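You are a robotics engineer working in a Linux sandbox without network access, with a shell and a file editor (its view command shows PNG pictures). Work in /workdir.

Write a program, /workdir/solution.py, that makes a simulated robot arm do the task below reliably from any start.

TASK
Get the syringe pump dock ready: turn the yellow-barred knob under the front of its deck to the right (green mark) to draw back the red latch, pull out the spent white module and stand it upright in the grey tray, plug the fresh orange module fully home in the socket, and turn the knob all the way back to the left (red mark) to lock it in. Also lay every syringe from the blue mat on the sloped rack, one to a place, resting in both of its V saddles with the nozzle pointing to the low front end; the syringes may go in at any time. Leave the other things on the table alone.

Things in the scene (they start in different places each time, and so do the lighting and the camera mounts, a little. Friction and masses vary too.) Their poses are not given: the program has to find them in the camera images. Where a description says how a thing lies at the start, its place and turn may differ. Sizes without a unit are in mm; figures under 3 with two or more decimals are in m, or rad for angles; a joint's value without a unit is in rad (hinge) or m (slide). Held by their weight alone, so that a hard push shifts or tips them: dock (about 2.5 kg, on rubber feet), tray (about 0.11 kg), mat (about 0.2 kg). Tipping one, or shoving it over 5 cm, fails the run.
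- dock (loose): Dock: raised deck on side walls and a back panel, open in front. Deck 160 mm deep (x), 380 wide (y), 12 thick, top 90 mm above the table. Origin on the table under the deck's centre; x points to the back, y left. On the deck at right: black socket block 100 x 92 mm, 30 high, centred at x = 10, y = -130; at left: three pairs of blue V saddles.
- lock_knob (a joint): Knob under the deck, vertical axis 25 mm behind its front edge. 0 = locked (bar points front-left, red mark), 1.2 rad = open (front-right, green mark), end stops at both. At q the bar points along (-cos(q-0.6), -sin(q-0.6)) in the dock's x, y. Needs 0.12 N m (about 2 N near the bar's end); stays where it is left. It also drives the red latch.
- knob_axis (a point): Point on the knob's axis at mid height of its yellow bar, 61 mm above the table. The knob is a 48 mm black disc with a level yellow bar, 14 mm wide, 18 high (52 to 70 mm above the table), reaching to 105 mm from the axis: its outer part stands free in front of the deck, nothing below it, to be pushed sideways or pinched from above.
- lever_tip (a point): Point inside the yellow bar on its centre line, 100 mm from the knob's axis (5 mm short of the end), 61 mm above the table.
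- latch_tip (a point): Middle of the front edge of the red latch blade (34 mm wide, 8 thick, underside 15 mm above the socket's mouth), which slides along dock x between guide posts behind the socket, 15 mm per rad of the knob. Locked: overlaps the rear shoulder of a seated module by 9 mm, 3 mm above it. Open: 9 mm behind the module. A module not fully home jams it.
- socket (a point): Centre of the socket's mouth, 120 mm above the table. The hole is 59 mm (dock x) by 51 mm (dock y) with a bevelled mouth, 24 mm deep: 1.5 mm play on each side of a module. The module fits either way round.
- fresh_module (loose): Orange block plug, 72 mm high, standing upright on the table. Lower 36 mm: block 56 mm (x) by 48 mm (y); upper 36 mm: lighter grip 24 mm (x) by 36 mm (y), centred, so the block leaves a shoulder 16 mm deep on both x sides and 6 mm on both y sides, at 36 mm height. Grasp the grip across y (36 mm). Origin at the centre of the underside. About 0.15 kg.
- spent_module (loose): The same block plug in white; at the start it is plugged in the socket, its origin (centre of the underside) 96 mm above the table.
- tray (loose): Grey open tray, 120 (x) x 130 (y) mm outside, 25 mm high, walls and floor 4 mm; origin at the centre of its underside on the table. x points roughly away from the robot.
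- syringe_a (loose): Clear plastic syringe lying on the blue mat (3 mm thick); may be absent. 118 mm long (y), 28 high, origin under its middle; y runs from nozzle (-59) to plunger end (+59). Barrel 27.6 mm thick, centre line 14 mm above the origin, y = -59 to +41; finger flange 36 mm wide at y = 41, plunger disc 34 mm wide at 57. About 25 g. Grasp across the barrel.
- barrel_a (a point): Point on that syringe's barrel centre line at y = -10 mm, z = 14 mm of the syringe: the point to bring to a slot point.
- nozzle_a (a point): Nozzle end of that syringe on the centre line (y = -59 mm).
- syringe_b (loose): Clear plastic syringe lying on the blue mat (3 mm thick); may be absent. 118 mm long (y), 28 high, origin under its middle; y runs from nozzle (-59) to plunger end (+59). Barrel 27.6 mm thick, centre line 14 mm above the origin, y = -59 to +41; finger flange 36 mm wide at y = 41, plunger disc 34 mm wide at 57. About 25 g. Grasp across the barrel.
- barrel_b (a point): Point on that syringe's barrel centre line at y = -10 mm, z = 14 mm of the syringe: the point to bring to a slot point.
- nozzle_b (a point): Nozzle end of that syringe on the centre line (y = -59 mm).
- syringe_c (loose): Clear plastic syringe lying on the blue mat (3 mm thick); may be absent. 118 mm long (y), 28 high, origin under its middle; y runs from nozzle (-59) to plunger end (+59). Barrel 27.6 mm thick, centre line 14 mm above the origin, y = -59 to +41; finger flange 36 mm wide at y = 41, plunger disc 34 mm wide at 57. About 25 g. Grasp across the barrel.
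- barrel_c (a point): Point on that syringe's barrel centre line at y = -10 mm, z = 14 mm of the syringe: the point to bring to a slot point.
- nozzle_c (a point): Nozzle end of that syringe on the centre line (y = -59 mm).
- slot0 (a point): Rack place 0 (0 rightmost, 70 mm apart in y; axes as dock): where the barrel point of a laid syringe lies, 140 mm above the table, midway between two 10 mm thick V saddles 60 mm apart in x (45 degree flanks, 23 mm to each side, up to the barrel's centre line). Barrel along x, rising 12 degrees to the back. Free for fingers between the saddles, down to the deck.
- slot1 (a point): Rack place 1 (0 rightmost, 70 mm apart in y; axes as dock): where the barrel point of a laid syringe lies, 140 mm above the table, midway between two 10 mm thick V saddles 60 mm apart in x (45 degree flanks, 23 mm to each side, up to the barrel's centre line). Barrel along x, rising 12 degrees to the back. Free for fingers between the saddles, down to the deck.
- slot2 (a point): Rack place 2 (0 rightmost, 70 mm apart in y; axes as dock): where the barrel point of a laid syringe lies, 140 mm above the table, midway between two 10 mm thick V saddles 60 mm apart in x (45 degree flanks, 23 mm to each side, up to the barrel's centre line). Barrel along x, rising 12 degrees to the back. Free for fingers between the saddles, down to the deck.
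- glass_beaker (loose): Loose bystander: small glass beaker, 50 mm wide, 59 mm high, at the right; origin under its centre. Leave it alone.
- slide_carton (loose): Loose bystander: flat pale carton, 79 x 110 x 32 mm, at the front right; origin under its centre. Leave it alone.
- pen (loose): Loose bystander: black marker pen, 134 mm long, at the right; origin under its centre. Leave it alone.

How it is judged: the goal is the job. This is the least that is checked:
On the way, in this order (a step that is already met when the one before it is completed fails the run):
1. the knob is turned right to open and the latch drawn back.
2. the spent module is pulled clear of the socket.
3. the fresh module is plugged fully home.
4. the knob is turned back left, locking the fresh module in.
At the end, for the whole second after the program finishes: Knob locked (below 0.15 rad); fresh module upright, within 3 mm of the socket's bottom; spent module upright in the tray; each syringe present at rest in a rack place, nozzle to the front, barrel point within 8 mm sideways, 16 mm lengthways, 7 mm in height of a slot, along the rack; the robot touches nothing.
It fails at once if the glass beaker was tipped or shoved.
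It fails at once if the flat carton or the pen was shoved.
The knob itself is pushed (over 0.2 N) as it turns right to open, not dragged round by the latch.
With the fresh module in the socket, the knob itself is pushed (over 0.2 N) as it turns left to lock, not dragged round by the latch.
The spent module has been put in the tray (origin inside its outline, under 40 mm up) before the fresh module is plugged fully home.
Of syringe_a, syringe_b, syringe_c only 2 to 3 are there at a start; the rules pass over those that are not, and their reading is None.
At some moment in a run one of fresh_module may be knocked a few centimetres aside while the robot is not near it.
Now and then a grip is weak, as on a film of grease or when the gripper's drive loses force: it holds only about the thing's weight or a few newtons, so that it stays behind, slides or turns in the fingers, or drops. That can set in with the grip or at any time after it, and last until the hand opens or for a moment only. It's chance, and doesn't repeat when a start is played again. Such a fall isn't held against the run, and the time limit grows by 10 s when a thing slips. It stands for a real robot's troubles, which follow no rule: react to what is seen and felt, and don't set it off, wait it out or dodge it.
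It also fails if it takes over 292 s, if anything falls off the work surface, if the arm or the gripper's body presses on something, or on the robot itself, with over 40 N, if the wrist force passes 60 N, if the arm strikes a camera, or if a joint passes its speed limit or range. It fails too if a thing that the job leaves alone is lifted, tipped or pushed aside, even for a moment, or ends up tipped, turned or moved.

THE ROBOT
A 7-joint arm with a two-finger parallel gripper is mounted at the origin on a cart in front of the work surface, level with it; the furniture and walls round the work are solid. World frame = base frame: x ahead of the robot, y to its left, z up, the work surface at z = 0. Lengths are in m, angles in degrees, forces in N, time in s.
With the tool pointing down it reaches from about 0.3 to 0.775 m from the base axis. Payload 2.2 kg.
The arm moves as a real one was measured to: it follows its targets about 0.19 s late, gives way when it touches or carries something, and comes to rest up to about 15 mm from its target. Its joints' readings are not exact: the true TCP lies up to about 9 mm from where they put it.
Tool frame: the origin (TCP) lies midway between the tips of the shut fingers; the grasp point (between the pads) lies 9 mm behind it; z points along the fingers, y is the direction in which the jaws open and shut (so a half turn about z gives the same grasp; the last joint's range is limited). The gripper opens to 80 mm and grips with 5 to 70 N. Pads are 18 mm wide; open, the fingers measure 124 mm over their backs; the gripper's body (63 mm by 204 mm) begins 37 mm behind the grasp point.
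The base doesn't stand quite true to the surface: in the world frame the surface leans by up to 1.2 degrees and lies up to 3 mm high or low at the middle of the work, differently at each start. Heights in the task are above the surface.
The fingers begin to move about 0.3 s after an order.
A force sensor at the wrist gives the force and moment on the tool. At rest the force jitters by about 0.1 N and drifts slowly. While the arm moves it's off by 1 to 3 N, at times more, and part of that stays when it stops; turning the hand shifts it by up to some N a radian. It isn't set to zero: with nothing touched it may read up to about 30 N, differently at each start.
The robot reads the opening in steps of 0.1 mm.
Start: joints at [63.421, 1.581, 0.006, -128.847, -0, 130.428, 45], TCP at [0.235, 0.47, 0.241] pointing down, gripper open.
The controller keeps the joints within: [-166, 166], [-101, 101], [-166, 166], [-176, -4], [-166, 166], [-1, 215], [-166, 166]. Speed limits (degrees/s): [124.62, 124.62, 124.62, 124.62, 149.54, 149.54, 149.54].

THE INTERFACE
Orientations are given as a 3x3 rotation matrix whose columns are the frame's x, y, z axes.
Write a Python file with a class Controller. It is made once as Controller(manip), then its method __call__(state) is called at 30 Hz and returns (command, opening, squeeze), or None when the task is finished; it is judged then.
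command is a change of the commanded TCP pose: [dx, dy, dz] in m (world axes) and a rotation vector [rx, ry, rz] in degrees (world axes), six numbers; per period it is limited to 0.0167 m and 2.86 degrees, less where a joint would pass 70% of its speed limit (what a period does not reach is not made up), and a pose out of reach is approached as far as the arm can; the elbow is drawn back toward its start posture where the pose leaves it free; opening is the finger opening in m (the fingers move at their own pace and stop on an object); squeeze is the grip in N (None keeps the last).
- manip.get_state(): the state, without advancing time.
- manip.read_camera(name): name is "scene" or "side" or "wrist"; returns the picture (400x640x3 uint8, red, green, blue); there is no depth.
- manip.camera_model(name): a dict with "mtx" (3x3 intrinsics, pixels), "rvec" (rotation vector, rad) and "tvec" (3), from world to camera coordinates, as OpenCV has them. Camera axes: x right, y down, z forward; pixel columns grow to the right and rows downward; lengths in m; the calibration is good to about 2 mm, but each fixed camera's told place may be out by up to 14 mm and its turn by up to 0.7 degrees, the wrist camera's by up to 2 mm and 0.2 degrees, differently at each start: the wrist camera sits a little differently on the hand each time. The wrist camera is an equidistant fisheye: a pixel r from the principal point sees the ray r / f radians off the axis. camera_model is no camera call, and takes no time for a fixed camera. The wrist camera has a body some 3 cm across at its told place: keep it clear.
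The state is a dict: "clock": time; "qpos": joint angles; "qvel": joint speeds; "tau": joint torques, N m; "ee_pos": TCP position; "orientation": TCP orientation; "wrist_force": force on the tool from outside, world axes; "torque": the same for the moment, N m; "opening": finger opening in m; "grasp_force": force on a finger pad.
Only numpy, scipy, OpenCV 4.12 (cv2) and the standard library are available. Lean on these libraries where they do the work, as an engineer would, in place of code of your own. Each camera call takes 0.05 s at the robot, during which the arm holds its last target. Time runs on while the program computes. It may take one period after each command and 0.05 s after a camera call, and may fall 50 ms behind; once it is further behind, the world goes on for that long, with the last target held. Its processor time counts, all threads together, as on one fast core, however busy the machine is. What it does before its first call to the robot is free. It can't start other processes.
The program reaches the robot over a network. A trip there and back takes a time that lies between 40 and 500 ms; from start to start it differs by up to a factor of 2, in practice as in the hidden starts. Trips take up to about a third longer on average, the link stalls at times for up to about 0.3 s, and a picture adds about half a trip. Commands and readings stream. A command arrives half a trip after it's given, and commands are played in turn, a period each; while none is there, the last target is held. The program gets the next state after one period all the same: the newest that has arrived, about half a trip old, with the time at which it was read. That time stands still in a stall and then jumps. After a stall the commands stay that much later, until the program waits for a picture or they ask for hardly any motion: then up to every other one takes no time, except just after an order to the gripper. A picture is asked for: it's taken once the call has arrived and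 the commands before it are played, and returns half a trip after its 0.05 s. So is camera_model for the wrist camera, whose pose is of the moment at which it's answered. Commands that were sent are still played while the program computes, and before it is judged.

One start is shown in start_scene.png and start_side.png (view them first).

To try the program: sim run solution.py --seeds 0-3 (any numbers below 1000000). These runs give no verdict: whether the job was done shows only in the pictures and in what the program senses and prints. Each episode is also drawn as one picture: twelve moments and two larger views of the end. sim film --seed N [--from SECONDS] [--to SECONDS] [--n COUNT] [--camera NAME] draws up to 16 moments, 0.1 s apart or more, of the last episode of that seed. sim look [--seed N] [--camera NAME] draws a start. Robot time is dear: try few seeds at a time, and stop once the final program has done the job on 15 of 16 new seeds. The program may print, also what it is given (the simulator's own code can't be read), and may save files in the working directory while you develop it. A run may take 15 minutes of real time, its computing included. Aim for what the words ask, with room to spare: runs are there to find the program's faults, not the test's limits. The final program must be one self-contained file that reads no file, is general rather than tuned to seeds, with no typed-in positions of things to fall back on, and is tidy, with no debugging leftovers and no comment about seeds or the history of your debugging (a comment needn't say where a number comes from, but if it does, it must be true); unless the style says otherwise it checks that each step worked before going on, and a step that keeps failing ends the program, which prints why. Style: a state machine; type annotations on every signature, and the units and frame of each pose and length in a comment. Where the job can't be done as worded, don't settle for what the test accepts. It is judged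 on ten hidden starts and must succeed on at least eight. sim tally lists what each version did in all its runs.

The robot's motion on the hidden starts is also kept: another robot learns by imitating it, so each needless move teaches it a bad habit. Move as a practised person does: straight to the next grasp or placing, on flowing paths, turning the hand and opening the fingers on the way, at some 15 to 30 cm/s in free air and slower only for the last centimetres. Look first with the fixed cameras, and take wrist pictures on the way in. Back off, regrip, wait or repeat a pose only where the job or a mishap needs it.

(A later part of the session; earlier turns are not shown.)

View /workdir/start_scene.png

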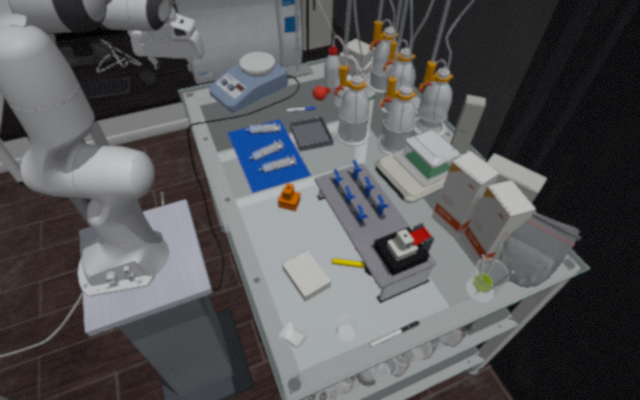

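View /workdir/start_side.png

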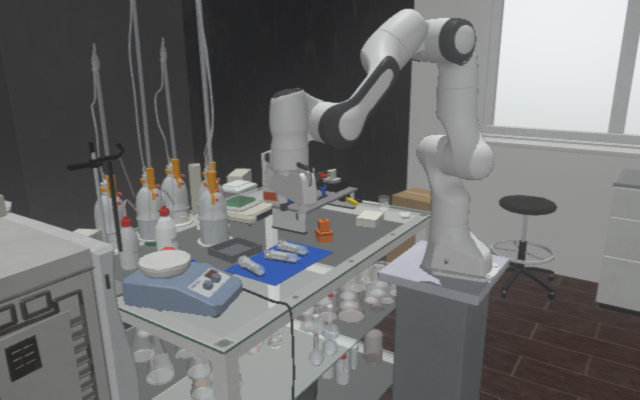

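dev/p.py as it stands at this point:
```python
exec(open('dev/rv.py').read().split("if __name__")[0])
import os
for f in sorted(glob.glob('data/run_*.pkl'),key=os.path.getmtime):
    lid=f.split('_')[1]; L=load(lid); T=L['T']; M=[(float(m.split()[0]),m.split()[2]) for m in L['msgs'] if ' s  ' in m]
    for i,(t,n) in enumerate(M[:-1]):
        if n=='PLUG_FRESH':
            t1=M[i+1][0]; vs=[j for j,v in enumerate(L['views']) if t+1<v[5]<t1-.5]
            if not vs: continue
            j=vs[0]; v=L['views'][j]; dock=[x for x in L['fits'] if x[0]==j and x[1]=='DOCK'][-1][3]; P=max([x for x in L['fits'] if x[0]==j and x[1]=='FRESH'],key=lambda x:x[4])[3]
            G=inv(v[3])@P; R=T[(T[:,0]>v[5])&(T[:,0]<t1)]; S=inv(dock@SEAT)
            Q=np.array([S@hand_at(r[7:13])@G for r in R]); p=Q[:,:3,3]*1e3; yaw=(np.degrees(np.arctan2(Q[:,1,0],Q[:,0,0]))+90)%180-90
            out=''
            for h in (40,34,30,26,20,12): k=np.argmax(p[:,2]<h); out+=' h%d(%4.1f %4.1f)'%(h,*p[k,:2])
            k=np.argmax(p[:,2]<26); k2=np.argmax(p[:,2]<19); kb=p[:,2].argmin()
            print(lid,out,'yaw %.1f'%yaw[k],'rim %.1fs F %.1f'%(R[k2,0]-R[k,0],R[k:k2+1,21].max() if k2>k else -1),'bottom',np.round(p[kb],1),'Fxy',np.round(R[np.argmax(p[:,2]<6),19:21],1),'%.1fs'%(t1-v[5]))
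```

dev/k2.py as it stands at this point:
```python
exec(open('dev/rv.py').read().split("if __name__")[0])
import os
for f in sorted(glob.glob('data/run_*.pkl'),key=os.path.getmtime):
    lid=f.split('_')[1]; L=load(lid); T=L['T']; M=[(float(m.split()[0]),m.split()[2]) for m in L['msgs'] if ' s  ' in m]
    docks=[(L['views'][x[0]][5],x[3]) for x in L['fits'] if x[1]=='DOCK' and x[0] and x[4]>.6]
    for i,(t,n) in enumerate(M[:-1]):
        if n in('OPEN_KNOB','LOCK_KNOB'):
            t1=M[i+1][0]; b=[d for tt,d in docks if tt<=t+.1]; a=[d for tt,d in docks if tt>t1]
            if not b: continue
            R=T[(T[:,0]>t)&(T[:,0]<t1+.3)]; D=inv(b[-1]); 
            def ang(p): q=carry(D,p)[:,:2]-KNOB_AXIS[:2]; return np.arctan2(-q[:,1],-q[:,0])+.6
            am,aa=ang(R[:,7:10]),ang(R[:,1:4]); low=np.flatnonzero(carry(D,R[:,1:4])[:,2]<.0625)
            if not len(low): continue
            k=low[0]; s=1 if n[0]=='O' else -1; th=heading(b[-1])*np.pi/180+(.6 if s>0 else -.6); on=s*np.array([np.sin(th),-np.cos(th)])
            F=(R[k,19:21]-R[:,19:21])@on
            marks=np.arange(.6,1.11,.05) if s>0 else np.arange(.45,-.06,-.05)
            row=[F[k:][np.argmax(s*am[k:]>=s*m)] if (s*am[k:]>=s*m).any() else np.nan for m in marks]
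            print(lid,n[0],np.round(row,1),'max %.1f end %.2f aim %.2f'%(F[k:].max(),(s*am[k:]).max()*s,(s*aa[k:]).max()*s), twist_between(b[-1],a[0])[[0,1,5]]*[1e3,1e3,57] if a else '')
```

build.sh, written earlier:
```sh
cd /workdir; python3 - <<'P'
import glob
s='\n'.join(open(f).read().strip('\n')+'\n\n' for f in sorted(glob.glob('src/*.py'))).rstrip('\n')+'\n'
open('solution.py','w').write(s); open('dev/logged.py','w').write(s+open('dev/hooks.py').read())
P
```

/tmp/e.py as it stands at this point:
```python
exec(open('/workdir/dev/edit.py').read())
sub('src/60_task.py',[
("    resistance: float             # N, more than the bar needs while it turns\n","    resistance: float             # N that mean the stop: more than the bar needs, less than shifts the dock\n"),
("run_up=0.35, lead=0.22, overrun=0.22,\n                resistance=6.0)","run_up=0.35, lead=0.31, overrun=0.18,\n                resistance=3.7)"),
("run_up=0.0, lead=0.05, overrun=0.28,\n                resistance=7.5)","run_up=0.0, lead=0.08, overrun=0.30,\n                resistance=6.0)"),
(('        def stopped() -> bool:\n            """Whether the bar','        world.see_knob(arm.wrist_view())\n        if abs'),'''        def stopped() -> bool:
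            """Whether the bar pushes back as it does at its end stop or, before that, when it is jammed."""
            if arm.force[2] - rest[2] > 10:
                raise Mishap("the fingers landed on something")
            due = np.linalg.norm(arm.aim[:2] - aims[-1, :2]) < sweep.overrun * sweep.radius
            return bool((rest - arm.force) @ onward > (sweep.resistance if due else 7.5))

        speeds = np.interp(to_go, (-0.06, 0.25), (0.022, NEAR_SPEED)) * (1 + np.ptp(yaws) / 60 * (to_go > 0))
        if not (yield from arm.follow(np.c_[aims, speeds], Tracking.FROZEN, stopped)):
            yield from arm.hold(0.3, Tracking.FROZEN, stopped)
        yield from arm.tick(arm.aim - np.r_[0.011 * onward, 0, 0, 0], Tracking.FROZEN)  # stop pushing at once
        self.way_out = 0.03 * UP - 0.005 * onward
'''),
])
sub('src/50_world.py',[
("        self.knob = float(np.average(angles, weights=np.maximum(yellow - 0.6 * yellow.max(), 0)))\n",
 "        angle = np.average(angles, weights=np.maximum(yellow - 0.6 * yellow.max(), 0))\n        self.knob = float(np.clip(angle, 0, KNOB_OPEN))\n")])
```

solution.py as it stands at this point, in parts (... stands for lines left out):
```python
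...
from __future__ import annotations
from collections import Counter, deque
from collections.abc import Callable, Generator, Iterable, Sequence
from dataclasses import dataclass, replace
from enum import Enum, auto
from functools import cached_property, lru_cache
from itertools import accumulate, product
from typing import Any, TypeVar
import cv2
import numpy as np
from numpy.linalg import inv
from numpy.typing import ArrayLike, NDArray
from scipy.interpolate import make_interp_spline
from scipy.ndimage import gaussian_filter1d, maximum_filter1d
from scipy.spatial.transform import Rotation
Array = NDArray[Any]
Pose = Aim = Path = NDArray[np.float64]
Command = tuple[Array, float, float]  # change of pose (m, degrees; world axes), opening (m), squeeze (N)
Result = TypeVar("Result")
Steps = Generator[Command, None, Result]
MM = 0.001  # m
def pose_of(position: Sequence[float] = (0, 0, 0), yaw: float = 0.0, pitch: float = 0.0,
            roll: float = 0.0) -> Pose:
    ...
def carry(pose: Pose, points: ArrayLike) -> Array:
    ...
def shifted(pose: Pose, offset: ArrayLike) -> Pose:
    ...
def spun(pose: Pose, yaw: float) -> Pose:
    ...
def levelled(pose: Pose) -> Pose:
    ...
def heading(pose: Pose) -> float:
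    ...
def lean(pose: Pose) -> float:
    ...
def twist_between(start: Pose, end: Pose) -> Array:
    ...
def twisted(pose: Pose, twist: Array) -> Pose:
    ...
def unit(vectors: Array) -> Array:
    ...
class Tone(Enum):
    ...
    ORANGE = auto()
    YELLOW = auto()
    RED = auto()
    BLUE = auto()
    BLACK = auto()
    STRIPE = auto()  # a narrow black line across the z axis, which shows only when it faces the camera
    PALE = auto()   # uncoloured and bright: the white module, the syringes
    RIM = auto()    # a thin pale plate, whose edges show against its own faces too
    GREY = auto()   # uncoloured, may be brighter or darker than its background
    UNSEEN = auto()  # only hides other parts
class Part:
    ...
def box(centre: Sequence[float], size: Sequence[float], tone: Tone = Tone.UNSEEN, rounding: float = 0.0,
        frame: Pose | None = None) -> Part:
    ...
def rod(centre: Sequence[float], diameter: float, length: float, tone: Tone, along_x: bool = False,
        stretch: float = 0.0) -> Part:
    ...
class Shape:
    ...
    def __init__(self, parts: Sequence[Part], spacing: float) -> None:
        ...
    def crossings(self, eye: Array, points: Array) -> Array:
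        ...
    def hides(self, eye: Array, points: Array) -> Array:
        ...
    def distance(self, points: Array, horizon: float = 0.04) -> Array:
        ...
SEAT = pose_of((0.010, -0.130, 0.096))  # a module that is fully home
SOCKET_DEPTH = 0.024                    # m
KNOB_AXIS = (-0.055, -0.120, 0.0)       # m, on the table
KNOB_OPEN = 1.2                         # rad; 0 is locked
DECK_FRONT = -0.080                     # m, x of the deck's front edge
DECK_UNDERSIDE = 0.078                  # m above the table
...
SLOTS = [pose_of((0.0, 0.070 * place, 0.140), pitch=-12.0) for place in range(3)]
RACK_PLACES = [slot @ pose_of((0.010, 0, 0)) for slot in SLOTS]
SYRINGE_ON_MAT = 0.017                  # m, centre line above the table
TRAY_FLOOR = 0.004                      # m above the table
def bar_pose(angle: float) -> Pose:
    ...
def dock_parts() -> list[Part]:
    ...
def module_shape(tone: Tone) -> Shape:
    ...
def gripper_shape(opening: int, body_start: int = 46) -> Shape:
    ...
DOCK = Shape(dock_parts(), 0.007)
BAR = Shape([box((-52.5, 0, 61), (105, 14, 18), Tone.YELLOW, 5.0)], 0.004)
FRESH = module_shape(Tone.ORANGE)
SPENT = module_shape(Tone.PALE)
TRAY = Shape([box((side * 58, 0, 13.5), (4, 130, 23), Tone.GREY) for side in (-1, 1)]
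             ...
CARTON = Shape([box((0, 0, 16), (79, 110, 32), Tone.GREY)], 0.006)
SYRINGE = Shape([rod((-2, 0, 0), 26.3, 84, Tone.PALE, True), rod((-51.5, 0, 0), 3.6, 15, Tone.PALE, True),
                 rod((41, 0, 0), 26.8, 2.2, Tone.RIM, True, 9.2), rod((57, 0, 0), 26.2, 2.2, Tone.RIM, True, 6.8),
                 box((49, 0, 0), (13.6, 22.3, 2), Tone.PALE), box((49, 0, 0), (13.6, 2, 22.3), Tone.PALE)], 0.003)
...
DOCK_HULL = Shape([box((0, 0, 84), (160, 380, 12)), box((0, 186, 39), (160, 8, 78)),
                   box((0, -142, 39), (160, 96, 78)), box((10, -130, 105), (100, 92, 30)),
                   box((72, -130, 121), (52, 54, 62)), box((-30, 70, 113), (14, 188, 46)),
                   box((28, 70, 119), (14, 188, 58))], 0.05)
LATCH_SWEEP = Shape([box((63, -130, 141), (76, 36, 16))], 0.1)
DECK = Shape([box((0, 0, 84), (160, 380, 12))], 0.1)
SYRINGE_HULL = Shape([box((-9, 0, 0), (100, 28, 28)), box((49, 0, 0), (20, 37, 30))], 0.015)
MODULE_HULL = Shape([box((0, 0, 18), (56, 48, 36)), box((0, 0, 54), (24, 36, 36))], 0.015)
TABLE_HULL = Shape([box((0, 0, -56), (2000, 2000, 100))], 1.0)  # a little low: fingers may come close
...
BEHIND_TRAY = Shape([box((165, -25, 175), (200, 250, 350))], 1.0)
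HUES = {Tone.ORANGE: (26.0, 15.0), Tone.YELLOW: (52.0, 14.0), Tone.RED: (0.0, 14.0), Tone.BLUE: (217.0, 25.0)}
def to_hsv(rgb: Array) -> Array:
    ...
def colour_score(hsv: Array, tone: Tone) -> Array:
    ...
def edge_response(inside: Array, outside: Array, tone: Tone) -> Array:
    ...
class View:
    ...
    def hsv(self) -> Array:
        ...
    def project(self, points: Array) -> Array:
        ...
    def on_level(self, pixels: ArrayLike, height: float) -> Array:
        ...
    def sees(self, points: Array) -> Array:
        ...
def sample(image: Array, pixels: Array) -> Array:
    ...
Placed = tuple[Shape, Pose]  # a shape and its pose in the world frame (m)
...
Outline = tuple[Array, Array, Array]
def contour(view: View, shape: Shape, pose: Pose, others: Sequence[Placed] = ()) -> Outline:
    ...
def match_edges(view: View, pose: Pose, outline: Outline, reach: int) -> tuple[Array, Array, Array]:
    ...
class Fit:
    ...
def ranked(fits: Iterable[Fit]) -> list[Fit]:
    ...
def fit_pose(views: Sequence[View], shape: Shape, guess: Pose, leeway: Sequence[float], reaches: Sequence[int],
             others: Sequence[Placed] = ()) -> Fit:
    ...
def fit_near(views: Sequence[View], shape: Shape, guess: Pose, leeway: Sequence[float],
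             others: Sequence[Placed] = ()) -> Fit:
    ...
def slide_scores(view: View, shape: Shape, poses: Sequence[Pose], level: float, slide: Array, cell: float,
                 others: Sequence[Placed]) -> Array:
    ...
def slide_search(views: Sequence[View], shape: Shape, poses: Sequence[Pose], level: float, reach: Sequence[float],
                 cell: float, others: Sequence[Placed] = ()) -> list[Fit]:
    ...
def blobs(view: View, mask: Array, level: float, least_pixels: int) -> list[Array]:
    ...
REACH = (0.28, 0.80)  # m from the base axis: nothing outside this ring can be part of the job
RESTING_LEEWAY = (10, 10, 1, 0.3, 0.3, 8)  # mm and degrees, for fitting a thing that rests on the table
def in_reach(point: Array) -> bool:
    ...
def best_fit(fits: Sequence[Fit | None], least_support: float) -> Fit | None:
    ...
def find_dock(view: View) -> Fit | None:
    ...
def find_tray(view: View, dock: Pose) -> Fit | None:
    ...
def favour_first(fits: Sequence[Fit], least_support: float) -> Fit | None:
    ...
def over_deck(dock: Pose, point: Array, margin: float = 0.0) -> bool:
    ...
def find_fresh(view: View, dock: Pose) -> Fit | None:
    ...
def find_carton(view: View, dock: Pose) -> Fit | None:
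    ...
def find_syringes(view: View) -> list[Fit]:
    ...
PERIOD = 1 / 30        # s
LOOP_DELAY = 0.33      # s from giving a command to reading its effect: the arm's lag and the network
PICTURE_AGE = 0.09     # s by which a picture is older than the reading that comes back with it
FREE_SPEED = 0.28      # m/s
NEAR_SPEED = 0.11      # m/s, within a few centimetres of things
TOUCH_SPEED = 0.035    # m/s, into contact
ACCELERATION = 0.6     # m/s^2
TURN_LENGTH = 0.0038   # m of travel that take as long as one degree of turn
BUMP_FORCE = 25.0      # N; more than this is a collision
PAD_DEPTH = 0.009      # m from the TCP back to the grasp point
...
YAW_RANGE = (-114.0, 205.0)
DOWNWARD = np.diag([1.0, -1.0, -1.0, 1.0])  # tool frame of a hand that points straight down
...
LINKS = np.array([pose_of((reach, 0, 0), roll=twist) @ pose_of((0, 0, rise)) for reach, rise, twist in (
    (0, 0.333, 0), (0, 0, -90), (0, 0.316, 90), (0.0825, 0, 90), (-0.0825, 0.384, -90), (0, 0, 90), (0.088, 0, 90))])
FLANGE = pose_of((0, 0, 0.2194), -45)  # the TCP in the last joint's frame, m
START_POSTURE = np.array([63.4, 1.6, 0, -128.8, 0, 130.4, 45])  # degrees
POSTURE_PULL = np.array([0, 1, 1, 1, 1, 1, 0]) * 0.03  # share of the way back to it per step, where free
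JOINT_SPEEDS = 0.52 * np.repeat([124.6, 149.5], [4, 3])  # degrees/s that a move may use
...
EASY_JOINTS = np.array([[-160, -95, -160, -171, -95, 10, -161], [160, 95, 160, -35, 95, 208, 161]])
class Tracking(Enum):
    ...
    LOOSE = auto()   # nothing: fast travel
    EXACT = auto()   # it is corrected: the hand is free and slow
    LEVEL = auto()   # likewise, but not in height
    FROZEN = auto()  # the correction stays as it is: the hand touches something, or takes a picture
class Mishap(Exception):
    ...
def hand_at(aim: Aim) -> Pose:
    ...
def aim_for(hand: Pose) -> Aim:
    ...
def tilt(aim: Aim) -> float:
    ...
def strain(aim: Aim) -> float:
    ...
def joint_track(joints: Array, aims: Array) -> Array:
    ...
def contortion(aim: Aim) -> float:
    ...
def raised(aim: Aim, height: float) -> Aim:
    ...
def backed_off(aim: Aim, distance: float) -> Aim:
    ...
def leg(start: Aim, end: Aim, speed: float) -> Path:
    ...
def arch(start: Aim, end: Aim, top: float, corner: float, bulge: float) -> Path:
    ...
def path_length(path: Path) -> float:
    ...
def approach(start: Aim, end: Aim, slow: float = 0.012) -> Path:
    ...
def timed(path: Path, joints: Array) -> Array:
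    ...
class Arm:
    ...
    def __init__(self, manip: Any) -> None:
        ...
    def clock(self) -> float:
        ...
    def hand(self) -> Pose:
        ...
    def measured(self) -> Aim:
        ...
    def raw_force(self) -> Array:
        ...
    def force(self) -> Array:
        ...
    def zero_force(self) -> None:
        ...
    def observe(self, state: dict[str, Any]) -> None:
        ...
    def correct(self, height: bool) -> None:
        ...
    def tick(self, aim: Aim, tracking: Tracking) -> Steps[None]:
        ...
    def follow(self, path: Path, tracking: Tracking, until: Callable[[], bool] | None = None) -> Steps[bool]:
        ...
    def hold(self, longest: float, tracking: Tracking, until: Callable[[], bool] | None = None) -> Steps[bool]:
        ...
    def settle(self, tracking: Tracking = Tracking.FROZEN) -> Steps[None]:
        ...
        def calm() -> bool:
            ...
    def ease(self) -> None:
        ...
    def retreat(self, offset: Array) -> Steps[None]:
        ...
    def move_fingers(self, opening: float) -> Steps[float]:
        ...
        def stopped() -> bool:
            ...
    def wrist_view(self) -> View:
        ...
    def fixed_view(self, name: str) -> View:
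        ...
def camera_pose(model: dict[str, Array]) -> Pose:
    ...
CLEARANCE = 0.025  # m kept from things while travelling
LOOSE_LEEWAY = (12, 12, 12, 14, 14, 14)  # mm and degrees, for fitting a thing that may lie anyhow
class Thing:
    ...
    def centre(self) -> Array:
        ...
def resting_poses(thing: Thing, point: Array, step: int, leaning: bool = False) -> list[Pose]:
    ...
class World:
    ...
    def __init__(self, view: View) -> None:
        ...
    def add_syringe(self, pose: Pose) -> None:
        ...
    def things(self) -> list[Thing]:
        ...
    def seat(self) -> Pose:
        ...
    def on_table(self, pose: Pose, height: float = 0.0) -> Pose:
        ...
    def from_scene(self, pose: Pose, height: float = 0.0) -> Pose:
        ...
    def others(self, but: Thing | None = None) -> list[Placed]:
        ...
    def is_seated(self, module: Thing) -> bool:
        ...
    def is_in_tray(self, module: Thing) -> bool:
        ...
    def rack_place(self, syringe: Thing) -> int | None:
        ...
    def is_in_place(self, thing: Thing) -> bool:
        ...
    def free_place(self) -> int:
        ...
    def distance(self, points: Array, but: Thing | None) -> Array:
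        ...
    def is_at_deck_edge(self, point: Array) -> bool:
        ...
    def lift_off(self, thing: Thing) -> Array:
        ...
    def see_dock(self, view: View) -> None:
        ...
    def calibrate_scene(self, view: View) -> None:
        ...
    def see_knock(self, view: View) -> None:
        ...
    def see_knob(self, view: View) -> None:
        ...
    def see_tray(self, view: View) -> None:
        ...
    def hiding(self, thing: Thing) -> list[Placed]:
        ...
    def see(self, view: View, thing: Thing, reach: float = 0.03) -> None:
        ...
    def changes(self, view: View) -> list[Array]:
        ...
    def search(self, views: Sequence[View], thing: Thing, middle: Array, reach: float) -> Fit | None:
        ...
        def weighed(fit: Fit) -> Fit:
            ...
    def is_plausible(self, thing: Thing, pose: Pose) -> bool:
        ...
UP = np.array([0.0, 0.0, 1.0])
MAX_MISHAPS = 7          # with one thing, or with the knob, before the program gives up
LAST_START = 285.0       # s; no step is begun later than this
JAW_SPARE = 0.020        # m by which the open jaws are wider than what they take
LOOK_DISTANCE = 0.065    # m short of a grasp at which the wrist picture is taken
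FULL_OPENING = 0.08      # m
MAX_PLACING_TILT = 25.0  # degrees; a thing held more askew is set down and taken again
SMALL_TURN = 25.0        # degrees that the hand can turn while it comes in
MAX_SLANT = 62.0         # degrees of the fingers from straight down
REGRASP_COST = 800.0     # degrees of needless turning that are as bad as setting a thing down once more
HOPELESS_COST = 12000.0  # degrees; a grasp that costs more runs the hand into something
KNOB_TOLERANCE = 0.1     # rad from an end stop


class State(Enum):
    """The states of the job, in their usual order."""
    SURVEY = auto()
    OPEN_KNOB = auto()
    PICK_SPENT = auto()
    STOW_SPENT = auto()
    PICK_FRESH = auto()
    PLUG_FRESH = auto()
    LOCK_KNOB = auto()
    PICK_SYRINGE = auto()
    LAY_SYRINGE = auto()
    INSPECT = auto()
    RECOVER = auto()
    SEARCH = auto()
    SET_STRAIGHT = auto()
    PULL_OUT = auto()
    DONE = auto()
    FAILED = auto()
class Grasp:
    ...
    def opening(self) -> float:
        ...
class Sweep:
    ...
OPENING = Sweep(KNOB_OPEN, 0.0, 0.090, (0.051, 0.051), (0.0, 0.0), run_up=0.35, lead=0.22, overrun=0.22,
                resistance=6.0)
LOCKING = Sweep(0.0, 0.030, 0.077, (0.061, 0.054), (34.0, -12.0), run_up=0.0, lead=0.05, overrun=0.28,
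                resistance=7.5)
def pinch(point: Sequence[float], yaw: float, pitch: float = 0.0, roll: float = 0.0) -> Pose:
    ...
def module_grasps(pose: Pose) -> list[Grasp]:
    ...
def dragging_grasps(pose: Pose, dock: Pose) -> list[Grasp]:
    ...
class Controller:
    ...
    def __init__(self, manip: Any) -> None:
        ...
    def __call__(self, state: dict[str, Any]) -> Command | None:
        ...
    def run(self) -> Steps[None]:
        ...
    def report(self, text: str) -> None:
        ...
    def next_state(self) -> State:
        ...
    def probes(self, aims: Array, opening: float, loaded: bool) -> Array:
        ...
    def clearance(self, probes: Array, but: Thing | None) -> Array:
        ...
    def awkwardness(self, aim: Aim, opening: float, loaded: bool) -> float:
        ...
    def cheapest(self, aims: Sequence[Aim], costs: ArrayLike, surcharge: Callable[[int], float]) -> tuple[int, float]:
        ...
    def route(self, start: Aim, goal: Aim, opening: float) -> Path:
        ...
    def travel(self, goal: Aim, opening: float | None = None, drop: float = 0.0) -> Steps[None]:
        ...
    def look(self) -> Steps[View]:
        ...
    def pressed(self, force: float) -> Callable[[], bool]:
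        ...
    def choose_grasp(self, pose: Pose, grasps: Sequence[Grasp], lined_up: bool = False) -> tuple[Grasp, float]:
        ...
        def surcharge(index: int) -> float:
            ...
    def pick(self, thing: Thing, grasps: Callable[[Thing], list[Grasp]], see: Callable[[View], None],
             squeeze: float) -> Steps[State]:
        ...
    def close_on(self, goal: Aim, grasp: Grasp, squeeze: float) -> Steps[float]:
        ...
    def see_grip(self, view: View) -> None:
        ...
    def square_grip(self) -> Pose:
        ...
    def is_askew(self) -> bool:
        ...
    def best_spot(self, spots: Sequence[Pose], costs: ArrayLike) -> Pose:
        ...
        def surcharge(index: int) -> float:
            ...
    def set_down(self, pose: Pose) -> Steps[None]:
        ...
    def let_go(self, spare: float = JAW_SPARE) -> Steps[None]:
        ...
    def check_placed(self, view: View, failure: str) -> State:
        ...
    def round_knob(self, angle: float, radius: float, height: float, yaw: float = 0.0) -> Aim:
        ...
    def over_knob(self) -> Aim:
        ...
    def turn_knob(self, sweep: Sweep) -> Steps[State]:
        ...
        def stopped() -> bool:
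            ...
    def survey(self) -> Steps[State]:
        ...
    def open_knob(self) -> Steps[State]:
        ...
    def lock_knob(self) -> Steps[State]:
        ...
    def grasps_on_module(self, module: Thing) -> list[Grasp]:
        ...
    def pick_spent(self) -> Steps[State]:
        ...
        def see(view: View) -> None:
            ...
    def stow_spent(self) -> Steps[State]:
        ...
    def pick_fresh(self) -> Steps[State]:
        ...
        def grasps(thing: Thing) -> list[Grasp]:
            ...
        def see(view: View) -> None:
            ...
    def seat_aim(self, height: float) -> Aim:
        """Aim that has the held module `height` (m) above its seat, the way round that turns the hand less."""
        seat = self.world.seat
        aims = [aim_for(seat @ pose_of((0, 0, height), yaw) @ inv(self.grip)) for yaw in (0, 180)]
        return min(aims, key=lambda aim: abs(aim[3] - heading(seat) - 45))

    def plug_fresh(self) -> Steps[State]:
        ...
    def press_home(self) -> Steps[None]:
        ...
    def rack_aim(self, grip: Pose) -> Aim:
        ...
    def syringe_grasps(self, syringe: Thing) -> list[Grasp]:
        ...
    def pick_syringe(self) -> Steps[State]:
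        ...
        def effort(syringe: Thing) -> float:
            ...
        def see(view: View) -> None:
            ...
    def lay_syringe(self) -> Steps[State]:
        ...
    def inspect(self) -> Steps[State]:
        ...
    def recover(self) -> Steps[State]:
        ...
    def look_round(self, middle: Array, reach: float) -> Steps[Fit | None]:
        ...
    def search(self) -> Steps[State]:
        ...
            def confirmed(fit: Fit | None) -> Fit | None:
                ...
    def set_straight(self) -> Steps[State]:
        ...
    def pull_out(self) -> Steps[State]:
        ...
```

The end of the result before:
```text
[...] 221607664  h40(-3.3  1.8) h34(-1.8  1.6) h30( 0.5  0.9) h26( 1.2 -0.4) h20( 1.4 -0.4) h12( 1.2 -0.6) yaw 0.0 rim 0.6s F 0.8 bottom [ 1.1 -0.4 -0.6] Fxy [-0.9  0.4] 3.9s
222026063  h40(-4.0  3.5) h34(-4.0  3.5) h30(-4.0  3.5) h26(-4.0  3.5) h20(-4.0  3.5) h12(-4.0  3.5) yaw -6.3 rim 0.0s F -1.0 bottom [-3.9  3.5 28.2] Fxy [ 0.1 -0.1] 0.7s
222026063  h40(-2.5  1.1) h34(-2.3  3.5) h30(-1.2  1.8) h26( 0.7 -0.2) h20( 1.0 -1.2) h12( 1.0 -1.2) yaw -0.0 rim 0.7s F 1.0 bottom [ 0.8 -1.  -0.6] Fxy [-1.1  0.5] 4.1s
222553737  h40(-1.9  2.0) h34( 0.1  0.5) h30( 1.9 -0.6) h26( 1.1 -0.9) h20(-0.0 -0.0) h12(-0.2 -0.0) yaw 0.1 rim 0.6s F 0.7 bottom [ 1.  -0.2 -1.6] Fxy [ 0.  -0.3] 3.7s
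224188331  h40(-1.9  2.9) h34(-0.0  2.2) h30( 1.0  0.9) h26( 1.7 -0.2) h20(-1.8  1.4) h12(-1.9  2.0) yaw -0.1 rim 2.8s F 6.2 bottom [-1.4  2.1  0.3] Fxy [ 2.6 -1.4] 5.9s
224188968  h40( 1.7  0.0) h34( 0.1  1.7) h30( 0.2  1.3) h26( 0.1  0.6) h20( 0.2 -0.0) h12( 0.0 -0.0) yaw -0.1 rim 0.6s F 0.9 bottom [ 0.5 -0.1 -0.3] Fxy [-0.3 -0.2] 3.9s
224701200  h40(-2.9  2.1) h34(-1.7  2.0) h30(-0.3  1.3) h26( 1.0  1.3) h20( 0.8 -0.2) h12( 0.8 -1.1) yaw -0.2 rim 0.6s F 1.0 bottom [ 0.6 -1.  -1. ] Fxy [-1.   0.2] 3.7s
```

```bash
cd /workdir && export OMP_NUM_THREADS=1; cat > /tmp/e.py <<'E'
exec(open('/workdir/dev/edit.py').read())
sub('src/60_task.py',[
("KNOB_TOLERANCE = 0.1     # rad from an end stop\n","KNOB_TOLERANCE = 0.1     # rad from an end stop\nPLUG_DRIFT = 0.0013      # m along the dock's x by which a module that is slowly lowered runs off its aim\n"),
("seat @ pose_of((0, 0, height), yaw) @ inv(self.grip)","seat @ pose_of((-PLUG_DRIFT, 0, height), yaw) @ inv(self.grip)"),
])
E
python3 /tmp/e.py; sh build.sh; pyflakes solution.py; awk 'length>120' solution.py; echo 48 > dev/limit; sim run dev/logged.py --seeds 102,104,106,107 2>&1 | grep -v drawn; python3 dev/p.py | tail -4; python3 dev/k2.py | tail -8
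```

```text
seed 102: ran (50.89 s, 0.75 s of it while the program computed)
  peaks (forces smoothed over 0.04 s; joint_speed as a share of its limit): {'wrist_N': 10.47, 'joint_speed': 0.42}
  printed:
      0.0 s  SURVEY
      4.5 s  OPEN_KNOB
      7.8 s  PICK_SPENT
     11.5 s  STOW_SPENT
           spent module [ -6.57   0.97   9.18  -0.98  -0.11 149.33] knob 1.20
     18.3 s  PICK_FRESH
     24.2 s  PLUG_FRESH
           fresh module [-0.94 -0.79  0.08  0.08  0.52 -0.05] knob 1.20
     30.9 s  LOCK_KNOB
     35.8 s  PICK_SYRINGE
     41.1 s  LAY_SYRINGE
           syringe 3 [-0.46  0.27  1.24  1.03 -0.96 -0.33] knob 0.00
     46.1 s  PICK_SYRINGE
    log /workdir/data/run_224988880_5575.pkl
seed 104: ran (50.98 s, 0.78 s of it while the program computed)
  peaks (forces smoothed over 0.04 s; joint_speed as a share of its limit): {'wrist_N': 10.58, 'joint_speed': 0.36}
  printed:
      0.0 s  SURVEY
      4.6 s  OPEN_KNOB
      7.6 s  PICK_SPENT
     11.4 s  STOW_SPENT
           spent module [ -5.97   1.09   4.46   0.18  -0.04 179.01] knob 1.18
     18.5 s  PICK_FRESH
     23.9 s  PLUG_FRESH
           fresh module [ 0.61 -1.43  0.03  0.08  0.45 -0.11] knob 1.18
     30.9 s  LOCK_KNOB
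     36.0 s  PICK_SYRINGE
     41.6 s  LAY_SYRINGE
           syringe 3 [ 0.34 -0.43  2.68  0.46 -0.21  0.06] knob 0.00
     46.7 s  PICK_SYRINGE
    log /workdir/data/run_224992963_5579.pkl
seed 106: ran (51.29 s, 0.81 s of it while the program computed)
  peaks (forces smoothed over 0.04 s; joint_speed as a share of its limit): {'wrist_N': 11.44, 'joint_speed': 0.38}
  printed:
      0.0 s  SURVEY
      4.8 s  OPEN_KNOB
      7.8 s  PICK_SPENT
     11.6 s  STOW_SPENT
           spent module [ -7.28   0.04   3.95   1.53  -0.09 163.41] knob 1.18
     18.4 s  PICK_FRESH
     23.0 s  PLUG_FRESH
           fresh module [-1.6  -0.51 -0.1   0.2   0.85 -0.02] knob 1.18
     31.2 s  LOCK_KNOB
     36.3 s  PICK_SYRINGE
     41.3 s  LAY_SYRINGE
           syringe 2 [-0.95  0.13  1.2   1.14 -0.88 -0.25] knob 0.00
     46.1 s  PICK_SYRINGE
    log /workdir/data/run_224991945_5576.pkl
seed 107: ran (51.53 s, 0.91 s of it while the program computed)
  peaks (forces smoothed over 0.04 s; joint_speed as a share of its limit): {'wrist_N': 7.37, 'joint_speed': 0.37}
  printed:
      0.1 s  SURVEY
      5.0 s  OPEN_KNOB
      7.9 s  PICK_SPENT
     11.7 s  STOW_SPENT
           spent module [ -5.85   0.17   8.84   0.61   0.   164.93] knob 1.18
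     18.1 s  PICK_FRESH
     23.0 s  PLUG_FRESH
           fresh module [-0.13 -1.38 -0.2   0.11  1.03  0.1 ] knob 1.18
     30.7 s  LOCK_KNOB
     35.8 s  PICK_SYRINGE
     42.0 s  LAY_SYRINGE
           syringe 2 [  1.57   0.1    1.19 -13.05  -1.    -0.44] knob 0.00
     46.8 s  PICK_SYRINGE
    log /workdir/data/run_224992732_5577.pkl
4 run
224988880  h40(-3.2  3.0) h34(-1.3  2.0) h30(-0.1  0.8) h26( 0.7 -0.3) h20(-0.6 -0.2) h12(-1.1 -0.0) yaw -0.1 rim 0.6s F 0.6 bottom [-0.4 -0.1  0.3] Fxy [-0.2  0.3] 3.8s
224991945  h40(-2.3  2.9) h34(-0.8  1.7) h30( 0.3 -0.2) h26( 1.0 -0.8) h20(-0.9 -0.4) h12(-1.7  0.2) yaw -0.0 rim 0.6s F 0.6 bottom [-1.   0.1 -0.4] Fxy [-0.2  0. ] 4.1s
224992732  h40(-4.3  1.8) h34(-3.3  1.9) h30(-1.7  1.2) h26(-0.3  1.6) h20(-0.3  0.1) h12( 0.5 -0.6) yaw -0.2 rim 0.6s F 0.9 bottom [ 1.  -1.  -0.7] Fxy [-0.3 -0.1] 3.6s
224992963  h40(-2.7  3.5) h34(-3.6  3.1) h30(-2.4  1.0) h26(-1.0  0.4) h20(-0.2 -0.5) h12( 0.9 -0.9) yaw -0.0 rim 0.6s F 0.7 bottom [ 0.9 -1.1 -0.5] Fxy [ 0.1 -0.2] 3.7s
224988880 O [1.4 1.8 1.3 1.  1.3 1.1 4.8 nan nan nan nan] max 4.8 end 0.90 aim 1.05 [ 0.04 -3.77  0.12]
224988880 L [2.9 3.  2.9 3.  2.7 2.4 2.6 2.7 2.9 2.6 2.7] max 5.2 end -0.07 aim -0.22 [ 2.42  0.3  -0.04]
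224991945 O [1.3 1.3 1.7 1.8 1.6 1.5 nan nan nan nan nan] max 4.8 end 0.88 aim 1.01 [-0.79 -1.76 -0.11]
224991945 L [1.6 2.  2.7 2.5 2.4 1.8 2.1 2.6 2.7 2.  1.8] max 4.8 end -0.08 aim -0.22 [ 1.8   0.59 -0.03]
224992732 O [2.3 2.2 2.5 2.5 2.3 2.  nan nan nan nan nan] max 5.9 end 0.89 aim 1.01 [-0.17 -2.29 -0.1 ]
224992732 L [3.1 3.  3.2 2.8 3.1 3.1 3.3 3.5 3.5 3.1 3.1] max 5.2 end -0.08 aim -0.22 [2.56 0.94 0.05]
224992963 O [2.2 1.8 1.3 1.8 2.1 1.9 3.6 nan nan nan nan] max 5.3 end 0.90 aim 1.02 [-0.6  -2.51 -0.11]
224992963 L [3.2 3.  3.1 3.2 3.3 3.2 2.7 3.2 3.  2.7 3.1] max 5.0 end -0.08 aim -0.22 [ 1.    0.69 -0.06]
```

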